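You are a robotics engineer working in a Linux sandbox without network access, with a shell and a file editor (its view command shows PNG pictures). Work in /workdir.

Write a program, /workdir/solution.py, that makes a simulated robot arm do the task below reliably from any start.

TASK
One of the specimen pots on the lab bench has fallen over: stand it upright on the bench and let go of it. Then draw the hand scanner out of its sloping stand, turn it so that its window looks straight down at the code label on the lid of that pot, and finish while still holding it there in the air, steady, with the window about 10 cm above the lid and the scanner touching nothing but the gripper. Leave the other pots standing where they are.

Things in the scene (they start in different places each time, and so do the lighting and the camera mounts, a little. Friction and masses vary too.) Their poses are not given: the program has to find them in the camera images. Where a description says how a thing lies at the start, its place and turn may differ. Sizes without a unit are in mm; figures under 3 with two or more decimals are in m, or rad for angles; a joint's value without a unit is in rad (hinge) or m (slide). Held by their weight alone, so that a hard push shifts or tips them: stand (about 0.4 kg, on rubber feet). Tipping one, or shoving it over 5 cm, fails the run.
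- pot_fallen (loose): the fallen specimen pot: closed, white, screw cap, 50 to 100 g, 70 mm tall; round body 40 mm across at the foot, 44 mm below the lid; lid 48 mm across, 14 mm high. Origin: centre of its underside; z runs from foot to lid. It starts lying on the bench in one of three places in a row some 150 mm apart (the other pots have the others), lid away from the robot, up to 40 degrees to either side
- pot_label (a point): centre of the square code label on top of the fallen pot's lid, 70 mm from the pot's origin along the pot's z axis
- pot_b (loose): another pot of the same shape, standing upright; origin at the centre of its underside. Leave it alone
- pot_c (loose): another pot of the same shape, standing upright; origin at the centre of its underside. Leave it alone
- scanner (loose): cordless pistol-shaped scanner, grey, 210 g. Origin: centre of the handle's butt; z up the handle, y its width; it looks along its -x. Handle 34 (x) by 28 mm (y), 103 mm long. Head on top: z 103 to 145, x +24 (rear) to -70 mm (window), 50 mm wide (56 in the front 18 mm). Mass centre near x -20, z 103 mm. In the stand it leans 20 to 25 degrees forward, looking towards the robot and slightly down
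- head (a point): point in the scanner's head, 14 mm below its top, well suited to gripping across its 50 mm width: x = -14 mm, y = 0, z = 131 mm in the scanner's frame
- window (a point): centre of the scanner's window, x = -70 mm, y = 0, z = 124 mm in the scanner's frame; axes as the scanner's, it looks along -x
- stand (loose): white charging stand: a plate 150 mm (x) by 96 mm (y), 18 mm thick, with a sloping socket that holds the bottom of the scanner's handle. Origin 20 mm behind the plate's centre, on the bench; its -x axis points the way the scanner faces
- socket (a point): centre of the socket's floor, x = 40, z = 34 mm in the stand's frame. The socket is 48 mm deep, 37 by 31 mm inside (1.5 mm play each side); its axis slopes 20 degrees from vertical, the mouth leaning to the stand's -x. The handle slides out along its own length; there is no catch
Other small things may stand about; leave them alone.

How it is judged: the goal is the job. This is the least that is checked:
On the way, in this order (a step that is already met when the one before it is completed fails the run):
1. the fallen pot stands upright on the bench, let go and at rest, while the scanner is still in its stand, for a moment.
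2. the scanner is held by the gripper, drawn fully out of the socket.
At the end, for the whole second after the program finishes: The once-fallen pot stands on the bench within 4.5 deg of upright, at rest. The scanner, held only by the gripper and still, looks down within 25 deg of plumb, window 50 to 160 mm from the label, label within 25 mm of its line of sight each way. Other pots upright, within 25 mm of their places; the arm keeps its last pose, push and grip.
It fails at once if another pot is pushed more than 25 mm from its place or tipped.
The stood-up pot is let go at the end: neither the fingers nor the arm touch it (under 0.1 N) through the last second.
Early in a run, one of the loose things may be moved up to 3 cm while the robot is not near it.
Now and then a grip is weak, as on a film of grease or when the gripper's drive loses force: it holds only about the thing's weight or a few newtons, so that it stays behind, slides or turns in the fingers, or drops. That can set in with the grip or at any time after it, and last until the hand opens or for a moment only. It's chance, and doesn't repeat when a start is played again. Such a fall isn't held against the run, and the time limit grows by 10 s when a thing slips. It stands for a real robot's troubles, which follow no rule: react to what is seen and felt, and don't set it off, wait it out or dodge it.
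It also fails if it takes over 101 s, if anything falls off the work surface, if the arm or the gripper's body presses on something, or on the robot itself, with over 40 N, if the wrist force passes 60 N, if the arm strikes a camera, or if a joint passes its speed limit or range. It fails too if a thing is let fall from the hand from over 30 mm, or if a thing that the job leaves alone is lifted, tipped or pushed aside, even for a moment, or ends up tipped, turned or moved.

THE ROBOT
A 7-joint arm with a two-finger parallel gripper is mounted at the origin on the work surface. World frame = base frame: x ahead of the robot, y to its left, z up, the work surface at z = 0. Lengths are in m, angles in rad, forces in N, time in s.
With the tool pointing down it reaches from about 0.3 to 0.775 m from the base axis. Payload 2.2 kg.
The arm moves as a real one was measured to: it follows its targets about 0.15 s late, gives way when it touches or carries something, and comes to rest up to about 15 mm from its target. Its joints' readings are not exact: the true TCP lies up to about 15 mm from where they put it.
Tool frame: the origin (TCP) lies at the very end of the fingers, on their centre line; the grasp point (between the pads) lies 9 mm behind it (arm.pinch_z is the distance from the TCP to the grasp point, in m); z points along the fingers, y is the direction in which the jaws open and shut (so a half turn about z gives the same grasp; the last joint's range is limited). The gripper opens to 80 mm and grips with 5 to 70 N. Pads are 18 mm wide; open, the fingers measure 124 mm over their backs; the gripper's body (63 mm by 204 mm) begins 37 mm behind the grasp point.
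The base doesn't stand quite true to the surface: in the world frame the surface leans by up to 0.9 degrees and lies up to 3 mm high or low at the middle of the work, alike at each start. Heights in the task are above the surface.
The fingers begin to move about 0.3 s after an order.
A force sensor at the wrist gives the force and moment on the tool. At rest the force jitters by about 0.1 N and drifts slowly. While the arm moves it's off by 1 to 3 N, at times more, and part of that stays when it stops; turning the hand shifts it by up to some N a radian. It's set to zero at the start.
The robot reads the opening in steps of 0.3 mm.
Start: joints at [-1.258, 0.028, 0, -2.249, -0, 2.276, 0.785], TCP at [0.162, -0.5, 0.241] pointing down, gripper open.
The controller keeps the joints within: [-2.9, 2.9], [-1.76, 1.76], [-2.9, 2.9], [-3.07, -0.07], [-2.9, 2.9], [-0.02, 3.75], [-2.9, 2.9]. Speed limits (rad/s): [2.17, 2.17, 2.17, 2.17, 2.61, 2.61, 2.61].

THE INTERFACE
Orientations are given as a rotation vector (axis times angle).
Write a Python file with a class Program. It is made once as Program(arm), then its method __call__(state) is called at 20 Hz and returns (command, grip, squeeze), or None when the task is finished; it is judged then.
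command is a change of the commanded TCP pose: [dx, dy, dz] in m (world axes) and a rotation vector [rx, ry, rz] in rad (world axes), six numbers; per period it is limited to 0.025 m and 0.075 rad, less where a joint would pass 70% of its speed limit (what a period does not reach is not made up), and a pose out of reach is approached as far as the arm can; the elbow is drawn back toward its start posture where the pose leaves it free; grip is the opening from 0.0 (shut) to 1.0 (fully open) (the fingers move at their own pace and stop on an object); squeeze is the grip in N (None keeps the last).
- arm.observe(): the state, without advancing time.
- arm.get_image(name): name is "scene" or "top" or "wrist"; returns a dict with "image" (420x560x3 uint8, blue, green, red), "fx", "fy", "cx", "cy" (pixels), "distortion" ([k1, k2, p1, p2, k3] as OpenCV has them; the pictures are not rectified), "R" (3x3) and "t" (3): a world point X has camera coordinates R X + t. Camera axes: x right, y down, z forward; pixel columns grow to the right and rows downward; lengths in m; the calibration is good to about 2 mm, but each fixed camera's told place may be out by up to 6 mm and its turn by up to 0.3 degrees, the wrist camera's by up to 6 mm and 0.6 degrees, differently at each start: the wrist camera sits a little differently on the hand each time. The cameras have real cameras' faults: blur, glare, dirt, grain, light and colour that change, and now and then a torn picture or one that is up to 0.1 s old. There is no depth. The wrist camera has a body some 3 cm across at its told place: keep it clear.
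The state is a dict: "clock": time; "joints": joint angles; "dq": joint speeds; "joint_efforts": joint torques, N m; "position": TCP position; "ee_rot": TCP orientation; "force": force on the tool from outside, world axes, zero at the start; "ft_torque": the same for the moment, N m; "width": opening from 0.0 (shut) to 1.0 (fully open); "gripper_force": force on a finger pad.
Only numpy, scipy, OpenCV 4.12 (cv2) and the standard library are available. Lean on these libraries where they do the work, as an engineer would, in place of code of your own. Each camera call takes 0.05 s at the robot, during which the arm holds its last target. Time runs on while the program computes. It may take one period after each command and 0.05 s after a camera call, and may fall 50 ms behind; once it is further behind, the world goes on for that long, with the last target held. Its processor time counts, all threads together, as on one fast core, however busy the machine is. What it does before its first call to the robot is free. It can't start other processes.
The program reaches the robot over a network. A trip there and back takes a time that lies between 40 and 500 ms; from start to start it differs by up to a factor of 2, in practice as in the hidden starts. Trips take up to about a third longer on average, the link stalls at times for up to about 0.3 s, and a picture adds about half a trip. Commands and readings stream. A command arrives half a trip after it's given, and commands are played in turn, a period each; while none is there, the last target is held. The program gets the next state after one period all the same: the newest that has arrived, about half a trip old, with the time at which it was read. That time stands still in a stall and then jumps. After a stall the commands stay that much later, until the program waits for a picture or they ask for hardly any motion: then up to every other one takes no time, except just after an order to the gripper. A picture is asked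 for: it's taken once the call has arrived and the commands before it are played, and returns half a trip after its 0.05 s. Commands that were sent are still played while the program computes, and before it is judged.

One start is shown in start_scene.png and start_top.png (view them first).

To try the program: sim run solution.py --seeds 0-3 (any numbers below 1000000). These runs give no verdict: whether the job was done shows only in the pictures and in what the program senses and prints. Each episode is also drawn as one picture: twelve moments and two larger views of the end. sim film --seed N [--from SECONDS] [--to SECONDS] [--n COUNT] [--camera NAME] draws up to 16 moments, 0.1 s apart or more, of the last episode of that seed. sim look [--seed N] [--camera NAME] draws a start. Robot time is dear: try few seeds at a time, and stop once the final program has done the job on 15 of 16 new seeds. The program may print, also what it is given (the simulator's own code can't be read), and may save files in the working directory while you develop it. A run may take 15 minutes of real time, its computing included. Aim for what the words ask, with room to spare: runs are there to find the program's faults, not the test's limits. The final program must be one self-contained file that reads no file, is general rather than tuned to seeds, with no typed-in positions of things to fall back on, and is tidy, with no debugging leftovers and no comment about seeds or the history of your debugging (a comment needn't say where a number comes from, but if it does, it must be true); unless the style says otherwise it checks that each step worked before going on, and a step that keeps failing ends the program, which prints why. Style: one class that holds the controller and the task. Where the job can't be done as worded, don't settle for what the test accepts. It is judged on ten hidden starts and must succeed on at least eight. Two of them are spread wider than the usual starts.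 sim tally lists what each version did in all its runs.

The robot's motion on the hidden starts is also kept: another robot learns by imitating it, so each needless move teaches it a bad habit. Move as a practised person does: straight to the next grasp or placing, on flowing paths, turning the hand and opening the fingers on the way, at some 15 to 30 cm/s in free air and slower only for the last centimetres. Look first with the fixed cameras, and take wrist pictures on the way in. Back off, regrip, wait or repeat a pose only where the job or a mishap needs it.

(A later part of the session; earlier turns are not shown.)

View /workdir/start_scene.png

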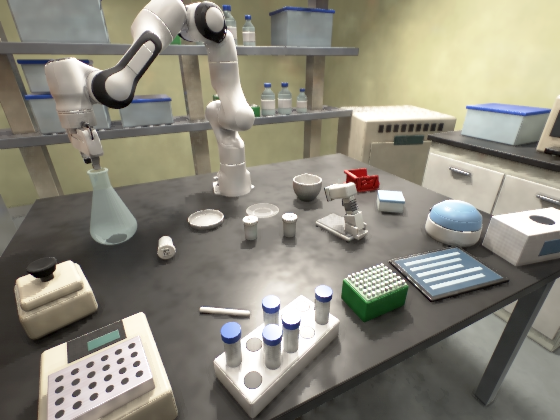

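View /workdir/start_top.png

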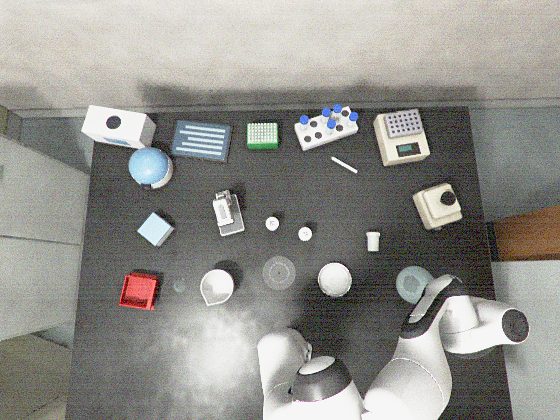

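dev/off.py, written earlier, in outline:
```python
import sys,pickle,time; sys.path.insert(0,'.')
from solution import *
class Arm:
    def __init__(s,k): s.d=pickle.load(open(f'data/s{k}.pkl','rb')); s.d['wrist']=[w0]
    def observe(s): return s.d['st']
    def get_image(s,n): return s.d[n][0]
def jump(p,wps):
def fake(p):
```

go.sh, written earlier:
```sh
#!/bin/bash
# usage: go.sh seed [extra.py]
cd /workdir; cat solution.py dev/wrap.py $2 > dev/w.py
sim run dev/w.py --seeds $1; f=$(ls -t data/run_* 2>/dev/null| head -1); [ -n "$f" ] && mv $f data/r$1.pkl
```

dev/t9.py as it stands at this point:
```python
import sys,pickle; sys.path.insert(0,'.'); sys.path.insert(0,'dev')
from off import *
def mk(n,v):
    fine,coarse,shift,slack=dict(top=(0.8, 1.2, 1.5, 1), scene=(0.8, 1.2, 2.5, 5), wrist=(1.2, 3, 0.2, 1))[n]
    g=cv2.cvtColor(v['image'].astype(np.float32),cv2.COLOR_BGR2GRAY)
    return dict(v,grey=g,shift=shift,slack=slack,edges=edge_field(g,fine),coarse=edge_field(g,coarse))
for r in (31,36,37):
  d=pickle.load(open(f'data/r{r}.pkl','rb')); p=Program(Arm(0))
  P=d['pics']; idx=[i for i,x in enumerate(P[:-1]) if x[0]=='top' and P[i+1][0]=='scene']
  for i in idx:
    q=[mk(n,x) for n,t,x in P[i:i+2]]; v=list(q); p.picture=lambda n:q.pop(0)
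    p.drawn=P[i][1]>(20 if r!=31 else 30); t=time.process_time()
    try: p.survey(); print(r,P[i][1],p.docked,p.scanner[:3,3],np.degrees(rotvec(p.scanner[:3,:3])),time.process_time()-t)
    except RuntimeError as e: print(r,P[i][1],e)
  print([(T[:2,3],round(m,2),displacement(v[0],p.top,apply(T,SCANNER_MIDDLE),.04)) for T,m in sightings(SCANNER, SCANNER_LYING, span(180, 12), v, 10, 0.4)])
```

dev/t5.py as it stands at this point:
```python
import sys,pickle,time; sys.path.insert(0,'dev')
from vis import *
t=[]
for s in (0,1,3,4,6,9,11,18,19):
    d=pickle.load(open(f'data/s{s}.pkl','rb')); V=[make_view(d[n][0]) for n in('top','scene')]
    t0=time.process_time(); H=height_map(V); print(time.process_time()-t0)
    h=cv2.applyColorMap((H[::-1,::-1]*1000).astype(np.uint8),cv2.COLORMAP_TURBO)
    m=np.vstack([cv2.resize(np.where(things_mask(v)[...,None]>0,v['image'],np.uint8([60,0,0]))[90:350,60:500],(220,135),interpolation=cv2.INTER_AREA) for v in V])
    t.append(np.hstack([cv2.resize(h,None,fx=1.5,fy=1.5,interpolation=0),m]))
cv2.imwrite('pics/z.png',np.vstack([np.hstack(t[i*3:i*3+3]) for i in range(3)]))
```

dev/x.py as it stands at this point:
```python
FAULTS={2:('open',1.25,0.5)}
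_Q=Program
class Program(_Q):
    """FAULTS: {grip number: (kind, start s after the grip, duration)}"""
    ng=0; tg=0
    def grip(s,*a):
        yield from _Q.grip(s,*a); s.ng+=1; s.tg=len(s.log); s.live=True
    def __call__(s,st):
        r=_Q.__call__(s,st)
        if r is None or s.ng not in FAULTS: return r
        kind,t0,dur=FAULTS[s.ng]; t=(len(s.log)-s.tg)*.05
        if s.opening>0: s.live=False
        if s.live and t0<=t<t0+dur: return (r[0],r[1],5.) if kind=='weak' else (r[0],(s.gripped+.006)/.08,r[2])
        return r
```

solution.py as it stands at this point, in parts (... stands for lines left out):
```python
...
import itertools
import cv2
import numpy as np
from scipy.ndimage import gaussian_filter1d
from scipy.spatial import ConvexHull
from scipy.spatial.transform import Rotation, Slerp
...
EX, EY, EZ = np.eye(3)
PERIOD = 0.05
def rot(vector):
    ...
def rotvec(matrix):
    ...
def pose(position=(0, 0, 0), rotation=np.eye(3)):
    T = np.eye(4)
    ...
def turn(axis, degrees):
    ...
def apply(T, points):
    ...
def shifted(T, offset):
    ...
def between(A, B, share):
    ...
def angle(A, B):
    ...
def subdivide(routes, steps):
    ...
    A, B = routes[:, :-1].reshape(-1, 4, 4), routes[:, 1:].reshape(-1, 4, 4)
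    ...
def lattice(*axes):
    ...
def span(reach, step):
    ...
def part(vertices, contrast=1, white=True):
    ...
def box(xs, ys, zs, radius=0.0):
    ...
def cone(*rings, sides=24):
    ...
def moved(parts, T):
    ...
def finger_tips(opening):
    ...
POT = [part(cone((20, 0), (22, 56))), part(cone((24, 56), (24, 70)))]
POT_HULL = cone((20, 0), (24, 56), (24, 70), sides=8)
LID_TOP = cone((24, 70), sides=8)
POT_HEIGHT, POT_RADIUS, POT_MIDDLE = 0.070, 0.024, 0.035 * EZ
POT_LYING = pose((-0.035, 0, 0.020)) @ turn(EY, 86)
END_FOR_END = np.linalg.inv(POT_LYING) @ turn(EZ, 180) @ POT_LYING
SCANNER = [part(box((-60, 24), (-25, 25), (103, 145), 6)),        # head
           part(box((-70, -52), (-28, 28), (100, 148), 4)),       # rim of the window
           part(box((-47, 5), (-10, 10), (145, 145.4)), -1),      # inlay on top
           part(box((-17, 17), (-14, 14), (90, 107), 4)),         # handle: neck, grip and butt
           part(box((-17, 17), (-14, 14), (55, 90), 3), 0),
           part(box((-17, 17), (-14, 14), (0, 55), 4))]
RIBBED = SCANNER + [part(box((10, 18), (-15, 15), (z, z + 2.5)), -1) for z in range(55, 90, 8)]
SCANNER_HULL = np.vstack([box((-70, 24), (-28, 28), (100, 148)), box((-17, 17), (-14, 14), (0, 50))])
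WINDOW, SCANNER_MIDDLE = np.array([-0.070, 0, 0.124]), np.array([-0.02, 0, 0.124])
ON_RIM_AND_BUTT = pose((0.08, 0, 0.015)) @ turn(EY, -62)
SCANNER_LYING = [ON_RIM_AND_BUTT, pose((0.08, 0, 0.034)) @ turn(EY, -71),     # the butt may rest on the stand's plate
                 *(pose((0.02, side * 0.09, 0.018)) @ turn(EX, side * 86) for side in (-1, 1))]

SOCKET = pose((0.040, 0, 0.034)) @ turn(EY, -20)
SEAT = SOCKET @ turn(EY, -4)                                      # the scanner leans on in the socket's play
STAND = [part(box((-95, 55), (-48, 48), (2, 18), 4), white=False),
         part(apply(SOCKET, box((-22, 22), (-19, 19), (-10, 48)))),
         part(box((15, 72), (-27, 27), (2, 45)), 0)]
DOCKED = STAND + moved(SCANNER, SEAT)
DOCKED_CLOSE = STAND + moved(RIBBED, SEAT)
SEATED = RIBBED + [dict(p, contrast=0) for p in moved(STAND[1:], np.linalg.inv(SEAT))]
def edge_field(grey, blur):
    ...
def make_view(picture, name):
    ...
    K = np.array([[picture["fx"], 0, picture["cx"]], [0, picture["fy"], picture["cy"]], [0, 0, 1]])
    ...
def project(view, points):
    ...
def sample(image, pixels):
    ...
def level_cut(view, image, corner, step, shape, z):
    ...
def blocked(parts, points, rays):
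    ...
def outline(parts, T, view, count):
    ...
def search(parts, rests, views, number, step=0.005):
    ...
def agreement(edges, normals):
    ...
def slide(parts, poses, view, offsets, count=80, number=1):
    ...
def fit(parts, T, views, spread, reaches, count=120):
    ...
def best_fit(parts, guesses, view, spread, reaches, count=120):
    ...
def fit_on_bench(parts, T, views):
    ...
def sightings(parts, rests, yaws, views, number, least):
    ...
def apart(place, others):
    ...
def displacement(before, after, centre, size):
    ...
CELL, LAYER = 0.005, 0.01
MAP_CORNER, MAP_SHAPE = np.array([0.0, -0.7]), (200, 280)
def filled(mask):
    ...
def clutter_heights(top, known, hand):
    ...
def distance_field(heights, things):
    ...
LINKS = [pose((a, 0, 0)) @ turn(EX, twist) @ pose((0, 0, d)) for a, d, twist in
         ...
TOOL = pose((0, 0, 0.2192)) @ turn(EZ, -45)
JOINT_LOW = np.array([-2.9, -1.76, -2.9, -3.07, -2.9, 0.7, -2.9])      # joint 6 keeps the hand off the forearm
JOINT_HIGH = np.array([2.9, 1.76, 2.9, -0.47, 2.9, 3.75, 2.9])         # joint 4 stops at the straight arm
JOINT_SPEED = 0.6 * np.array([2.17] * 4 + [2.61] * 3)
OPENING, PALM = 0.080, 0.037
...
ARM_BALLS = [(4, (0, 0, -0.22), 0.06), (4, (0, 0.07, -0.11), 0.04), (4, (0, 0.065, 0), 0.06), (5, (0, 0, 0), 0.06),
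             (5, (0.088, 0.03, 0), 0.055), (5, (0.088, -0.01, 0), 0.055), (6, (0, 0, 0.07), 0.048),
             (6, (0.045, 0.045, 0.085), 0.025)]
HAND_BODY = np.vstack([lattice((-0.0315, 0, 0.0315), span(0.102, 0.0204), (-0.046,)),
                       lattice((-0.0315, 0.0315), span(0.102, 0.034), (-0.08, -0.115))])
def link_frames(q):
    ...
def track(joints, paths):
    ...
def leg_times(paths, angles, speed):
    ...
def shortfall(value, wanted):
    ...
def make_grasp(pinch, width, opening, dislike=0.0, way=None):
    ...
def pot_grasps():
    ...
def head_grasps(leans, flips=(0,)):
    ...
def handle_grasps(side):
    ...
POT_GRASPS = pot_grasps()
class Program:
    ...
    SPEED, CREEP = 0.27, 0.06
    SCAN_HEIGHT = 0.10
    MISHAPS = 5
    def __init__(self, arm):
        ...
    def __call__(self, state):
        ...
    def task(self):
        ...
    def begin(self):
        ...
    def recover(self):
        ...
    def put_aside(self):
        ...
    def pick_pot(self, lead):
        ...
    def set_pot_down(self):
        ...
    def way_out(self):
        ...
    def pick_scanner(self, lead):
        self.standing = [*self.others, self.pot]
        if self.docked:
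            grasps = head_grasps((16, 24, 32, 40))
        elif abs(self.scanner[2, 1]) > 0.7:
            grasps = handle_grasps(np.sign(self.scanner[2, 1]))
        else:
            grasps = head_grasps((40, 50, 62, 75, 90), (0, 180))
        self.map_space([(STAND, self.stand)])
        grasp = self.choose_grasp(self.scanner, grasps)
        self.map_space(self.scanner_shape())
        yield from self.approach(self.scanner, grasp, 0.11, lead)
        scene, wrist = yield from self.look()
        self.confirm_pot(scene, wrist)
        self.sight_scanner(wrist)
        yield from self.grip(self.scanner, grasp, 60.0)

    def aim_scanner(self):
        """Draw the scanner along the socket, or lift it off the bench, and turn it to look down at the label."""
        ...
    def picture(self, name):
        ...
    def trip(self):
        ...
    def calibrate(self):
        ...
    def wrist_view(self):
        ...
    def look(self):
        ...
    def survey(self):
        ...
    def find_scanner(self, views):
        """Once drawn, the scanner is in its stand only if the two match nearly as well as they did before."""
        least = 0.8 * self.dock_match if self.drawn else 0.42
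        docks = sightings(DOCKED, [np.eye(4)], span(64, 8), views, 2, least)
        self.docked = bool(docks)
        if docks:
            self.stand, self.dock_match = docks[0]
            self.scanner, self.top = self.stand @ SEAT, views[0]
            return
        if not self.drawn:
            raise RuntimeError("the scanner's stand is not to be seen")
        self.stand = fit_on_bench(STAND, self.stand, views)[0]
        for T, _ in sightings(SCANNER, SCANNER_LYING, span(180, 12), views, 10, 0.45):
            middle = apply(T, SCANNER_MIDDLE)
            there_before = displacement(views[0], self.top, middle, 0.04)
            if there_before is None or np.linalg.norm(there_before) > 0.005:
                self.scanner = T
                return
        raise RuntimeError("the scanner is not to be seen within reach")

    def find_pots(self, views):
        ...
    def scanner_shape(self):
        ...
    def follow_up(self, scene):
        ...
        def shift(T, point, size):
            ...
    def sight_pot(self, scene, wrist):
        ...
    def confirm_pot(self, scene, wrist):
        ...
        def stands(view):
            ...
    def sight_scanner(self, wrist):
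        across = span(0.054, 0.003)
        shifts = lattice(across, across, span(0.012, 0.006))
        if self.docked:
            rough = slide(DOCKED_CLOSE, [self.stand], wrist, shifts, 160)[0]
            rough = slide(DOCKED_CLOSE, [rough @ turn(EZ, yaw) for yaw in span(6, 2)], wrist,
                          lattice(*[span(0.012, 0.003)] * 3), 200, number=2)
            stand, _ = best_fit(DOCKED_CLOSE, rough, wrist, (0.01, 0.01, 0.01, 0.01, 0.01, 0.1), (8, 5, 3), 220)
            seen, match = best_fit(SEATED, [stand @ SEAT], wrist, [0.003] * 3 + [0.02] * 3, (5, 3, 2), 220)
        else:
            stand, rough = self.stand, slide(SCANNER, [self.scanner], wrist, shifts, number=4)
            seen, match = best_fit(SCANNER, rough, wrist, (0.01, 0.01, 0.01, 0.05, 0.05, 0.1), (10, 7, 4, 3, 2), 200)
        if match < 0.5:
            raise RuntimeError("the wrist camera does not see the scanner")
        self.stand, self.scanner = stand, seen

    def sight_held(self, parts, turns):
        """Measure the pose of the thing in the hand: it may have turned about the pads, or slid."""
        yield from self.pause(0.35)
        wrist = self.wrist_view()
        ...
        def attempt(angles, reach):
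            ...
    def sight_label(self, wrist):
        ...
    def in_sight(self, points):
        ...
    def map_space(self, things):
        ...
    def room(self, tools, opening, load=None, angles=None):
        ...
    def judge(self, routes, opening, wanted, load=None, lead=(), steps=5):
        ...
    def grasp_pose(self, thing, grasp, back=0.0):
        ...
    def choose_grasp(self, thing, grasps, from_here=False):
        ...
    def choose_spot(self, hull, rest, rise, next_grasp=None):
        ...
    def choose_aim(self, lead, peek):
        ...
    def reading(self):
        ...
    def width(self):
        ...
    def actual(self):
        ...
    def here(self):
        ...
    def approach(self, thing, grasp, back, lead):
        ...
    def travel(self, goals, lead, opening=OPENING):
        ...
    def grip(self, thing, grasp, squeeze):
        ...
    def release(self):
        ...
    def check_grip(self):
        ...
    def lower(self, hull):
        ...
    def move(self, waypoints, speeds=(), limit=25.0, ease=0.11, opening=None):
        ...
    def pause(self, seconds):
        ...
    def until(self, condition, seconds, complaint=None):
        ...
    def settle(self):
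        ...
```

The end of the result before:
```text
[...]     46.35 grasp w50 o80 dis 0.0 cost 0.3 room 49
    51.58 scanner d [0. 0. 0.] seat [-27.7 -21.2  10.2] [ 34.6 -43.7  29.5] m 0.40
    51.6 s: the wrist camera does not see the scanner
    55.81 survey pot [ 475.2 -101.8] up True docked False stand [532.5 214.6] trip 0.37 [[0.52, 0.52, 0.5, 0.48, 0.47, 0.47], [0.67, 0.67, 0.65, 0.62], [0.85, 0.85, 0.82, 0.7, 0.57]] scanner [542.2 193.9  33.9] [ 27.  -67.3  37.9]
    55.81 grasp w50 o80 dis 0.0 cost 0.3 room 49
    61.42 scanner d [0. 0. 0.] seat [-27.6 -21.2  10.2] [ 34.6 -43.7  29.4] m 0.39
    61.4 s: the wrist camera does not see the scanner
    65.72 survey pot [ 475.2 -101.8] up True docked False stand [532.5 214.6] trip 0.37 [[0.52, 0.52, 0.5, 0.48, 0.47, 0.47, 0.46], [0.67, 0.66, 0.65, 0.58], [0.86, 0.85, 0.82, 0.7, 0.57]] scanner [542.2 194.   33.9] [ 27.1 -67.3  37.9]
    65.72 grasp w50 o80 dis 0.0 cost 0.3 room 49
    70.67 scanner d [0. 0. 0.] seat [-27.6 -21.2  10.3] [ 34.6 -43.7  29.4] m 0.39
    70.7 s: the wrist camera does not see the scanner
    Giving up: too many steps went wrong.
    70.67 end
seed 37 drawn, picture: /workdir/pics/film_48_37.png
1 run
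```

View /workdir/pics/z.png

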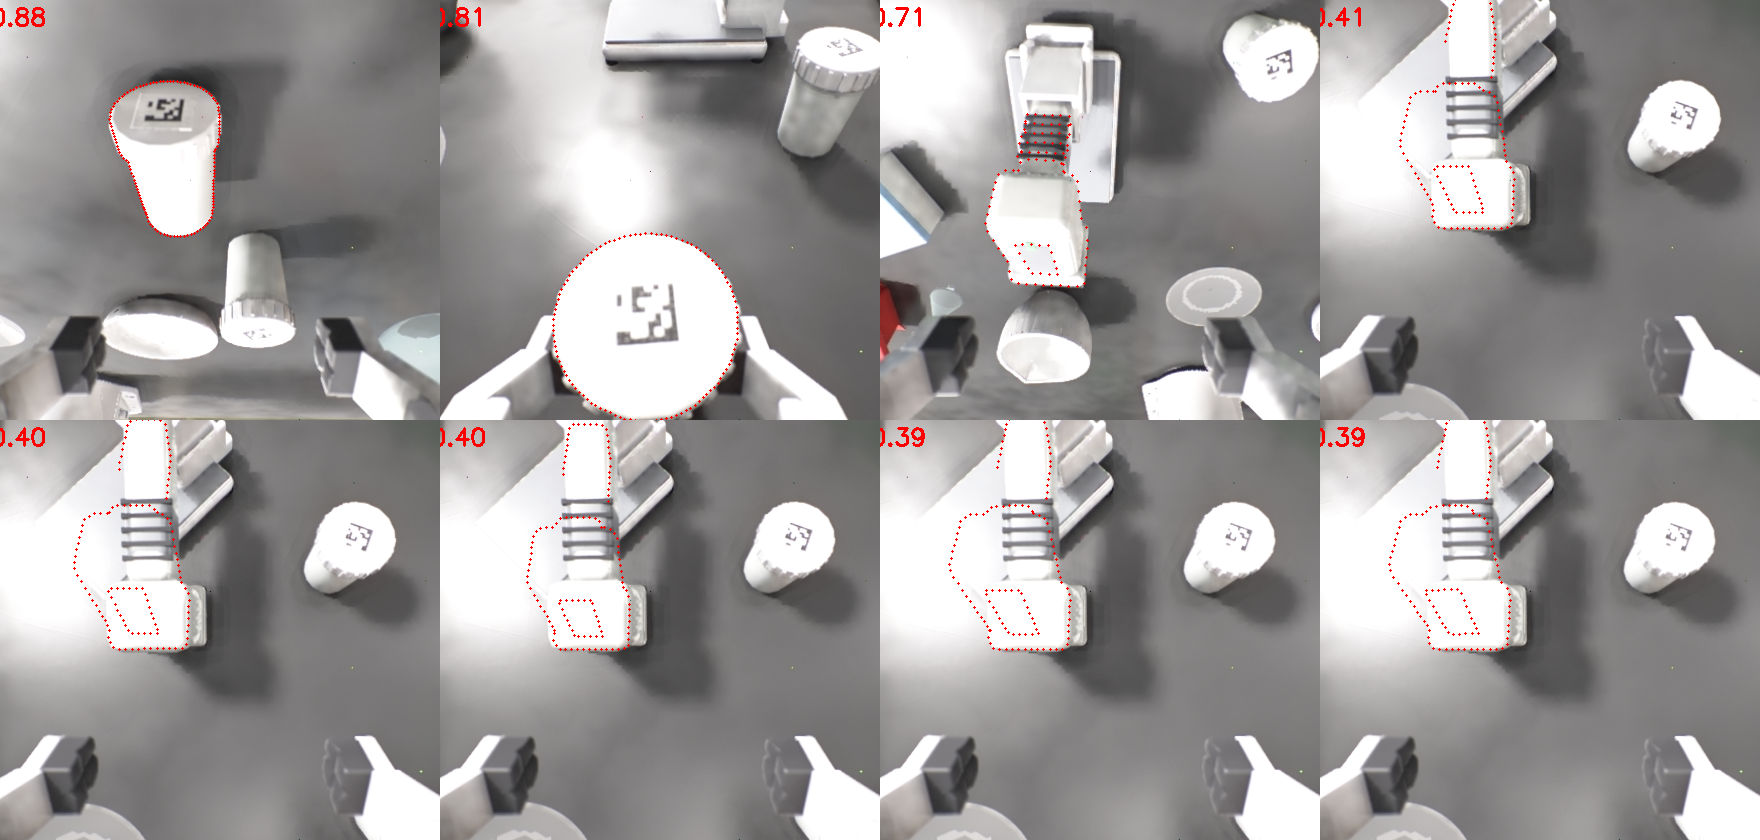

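```bash
cd /workdir && cat > dev/t10.py <<'E'
import sys,pickle,time; sys.path.insert(0,'.'); sys.path.insert(0,'dev')
from off import *
def mk(n,v):
    fine,coarse,shift,slack=dict(top=(0.8, 1.2, 1.5, 1), scene=(0.8, 1.2, 2.5, 5), wrist=(1.2, 3, 0.2, 1))[n]
    g=cv2.cvtColor(v['image'].astype(np.float32),cv2.COLOR_BGR2GRAY)
    return dict(v,grey=g,shift=shift,slack=slack,edges=edge_field(g,fine),coarse=edge_field(g,coarse))
t=[]
for r,S in ((37,pose((.5421,.1939,.0339),rot(np.radians([27,-67.3,37.9])))),(36,pose((.6558,.1207,.018),rot(np.radians([-68.5,-62.8,67.3]))))):
  d=pickle.load(open(f'data/r{r}.pkl','rb'))
  for parts,T0,T,m,v in [f for f in d['fits'] if len(f[0])==len(SCANNER)][:3]:
    w=mk('wrist',v); t0=time.process_time()
    mid=pose(SCANNER_MIDDLE*[0,1,1]+[-.04,0,0])
    poses=[S@mid@turn(EY,p)@turn(EZ,q)@np.linalg.inv(mid) for p in span(24,12) for q in span(15,15)]
    a=span(.024,.004)
    rough=slide(RIBBED,poses,w,lattice(a,a,span(.008,.008)),120,number=4)
    T,m=best_fit(RIBBED,rough,w,(0.01, 0.01, 0.01, 0.1, 0.1, 0.1), (10, 7, 4, 3, 2), 200)
    print(r,m,T[:3,3],T[2,:3],apply(T,SCANNER_HULL)[:,2].min(),time.process_time()-t0)
    im=v['image'].copy()
    for q in project(v,apply(T,outline(RIBBED,T,v,200)[0])): cv2.circle(im,tuple(np.rint(q).astype(int)),1,(0,0,255),-1)
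    t.append(im[:,60:500])
cv2.imwrite('pics/z.png',np.hstack(t))
E
python dev/t10.py
```

View /workdir/pics/z.png

```text
37 0.7326438157602598 [0.55 0.21 0.09] [ 0.98 -0.02 -0.2 ] -0.00626857824453303 0.140865503
37 0.7256260014194262 [0.55 0.21 0.09] [ 0.98 -0.02 -0.2 ] -0.0064983504040402595 0.09296143500000009
37 0.7430522278586907 [0.55 0.21 0.09] [ 0.98 -0.02 -0.21] -0.006314865056562077 0.09249523100000001
36 0.46878346824439676 [0.66 0.12 0.  ] [-0.26 -0.96  0.06] -0.023316435837077133 0.10151274799999999
```

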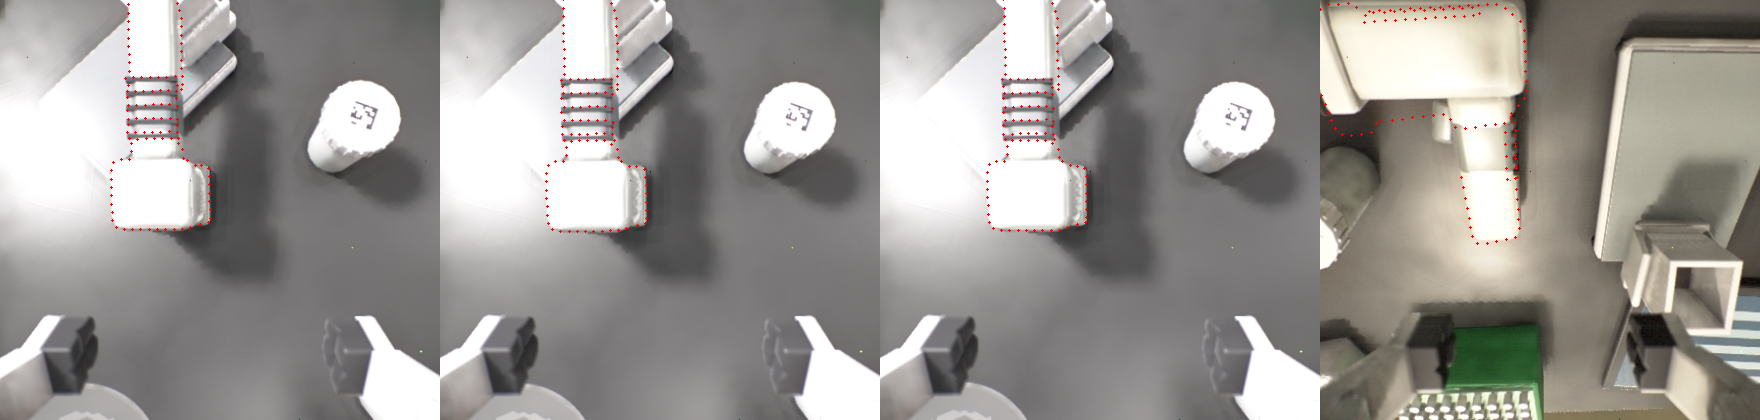

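```bash
cd /workdir && python - <<'E'
s=open('solution.py').read()
a=s.index("ON_RIM_AND_BUTT = "); b=s.index("SOCKET = pose")
s=s[:a]+'''ON_RIM_AND_BUTT = pose((0.08, 0, 0.015)) @ turn(EY, -62)
ON_WINDOW = pose((0.09, 0, 0.070)) @ turn(EY, -90)
ON_SIDES = [pose((0.02, side * 0.09, 0.018)) @ turn(EX, side * 86) for side in (-1, 1)]

'''+s[b:]
s=s.replace("sightings(SCANNER, SCANNER_LYING, span(180, 12), views, 10, 0.45)","sightings(SCANNER, [ON_RIM_AND_BUTT, ON_WINDOW, *ON_SIDES], span(180, 12), views, 10, 0.45)")
s=s.replace('''            seen, match = best_fit(SCANNER, rough, wrist, (0.01, 0.01, 0.01, 0.05, 0.05, 0.1), (10, 7, 4, 3, 2), 200)
''','''            seen, match = best_fit(SCANNER, rough, wrist, (0.01, 0.01, 0.01, 0.05, 0.05, 0.1), (10, 7, 4, 3, 2), 200)
            if match < 0.62:                                                # it may be propped on something
                head = pose(SCANNER_MIDDLE)
                tilts = [self.scanner @ head @ turn(EY, pitch) @ turn(EZ, roll) @ np.linalg.inv(head)
                         for pitch, roll in lattice(span(24, 12), span(15, 15))]
                rough = slide(RIBBED, tilts, wrist, lattice(*[span(0.028, 0.004)] * 2, span(0.008, 0.008)), number=4)
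                propped = best_fit(RIBBED, rough, wrist, [0.01] * 3 + [0.1] * 3, (10, 7, 4, 3, 2), 200)
                seen, match = max((seen, match), propped, key=lambda f: f[1])
''')
s=s.replace('''        self.sight_scanner(wrist)
        yield from self.grip(''','''        self.sight_scanner(wrist)
        if not self.docked:
            self.map_space([(STAND, self.stand)])
            grasp = self.choose_grasp(self.scanner, grasps, from_here=True)
        yield from self.grip(''')
open('solution.py','w').write(s)
E
f(){ (echo "FAULTS=$2"; cat dev/inj.py) > dev/x.py; dev/go.sh $1 dev/x.py; }; f 37 "{2:('open',1.25,0.5)}"
```

```text
seed 37: ran (45.05 s, 1.97 s of it while the program computed)
  peaks (forces smoothed over 0.04 s; joint_speed as a share of its limit): {'wrist_N': 10.86, 'joint_speed': 0.62}
  printed:
    0.93 survey pot [ 456.6 -243.9] up False docked True stand [527.2 209.7] trip 0.33 [[0.7], [0.87, 0.64, 0.62, 0.6], [0.85, 0.83, 0.59, 0.55]] scanner [567.2 208.7  34. ] [ -0.3 -24.   -1.4]
    1.18 grasp w43 o74 dis 0.0 cost 0.4 room 45
    4.39 pot offset [ -3.3 -14.1   2.3] m 0.88 moved [ 0.1  0.6 -0.5]
    4.39 grasp w43 o74 dis 0.0 cost 0.4 room 55
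    7.66 closed w 42.3 g 25 err [-0.1  0.3  0.5] F [ 0.2 -0.4 -0.2]
    7.66 spot [470.5 -90.7] cost 2.5 room 45
    11.05 held pinch [-3.   0.  40.5] -> [-4.4  0.2 40.4] [0.5 2.5 0.1] [0.8] sag [-0.6  0.5  4.2]
    13.21 lowered; touch z -3.5 tilt 3.8
    13.21 grasp w50 o80 dis 0.0 cost 0.2 room 64
    16.94 scanner d [5.1 2.  1.4] seat [-0.9  0.7 -0.4] [0.2 0.3 0.1] m 0.71
    20.01 closed w 49.3 g 59 err [-1.1 -0.7  0.4] F [-0.2 -0.6  3. ]
    20.01 aim cost 2.9 room 32
    21.91 WEAK 0.1
    22.6 s: the thing slipped out of the fingers
    27.90 survey pot [ 475.3 -101.6] up True docked False stand [532.8 212.7] trip 0.37 [[0.64, 0.5, 0.48, 0.47, 0.46, 0.46, 0.45], [0.67, 0.65, 0.62, 0.58], [0.86, 0.85, 0.82, 0.65]] scanner [512.6 256.4  15. ] [ 37.6 -53.8  62.7]
    27.90 grasp w50 o80 dis 0.0 cost 0.2 room 30
    33.32 scanner d [ 3.5 13.5  5. ] seat [-57.7  56.6  10.7] [ 52.7 -39.9  50.3] m 0.72
    33.32 grasp w50 o80 dis 0.0 cost 0.6 room 30
    36.50 closed w 49.3 g 60 err [ 1.4 -0.5  3.7] F [ 1.2 -1.2 -0.1]
    36.50 aim cost 1.9 room 52
    36.50 firm 60.1
    40.62 held pinch [  3.5  -0.1 126.5] -> [ -1.8   0.3 120.9] [ 0.2 -0.7  0. ] [0.76] sag [-0.2 -1.1  5.9]
    40.62 label True [-3.5 -0.6  4.6] m 0.87
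    40.62 aim cost 0.6 room 99
    42.55 held pinch [ -1.8   0.3 120.9] -> [ -2.2   0.3 120.8] [ 0.  -0.5  0.2] [0.78] sag [-2.4 -2.5  3. ]
    42.55 end
seed 37 drawn, picture: /workdir/pics/film_49_37.png
1 run
```

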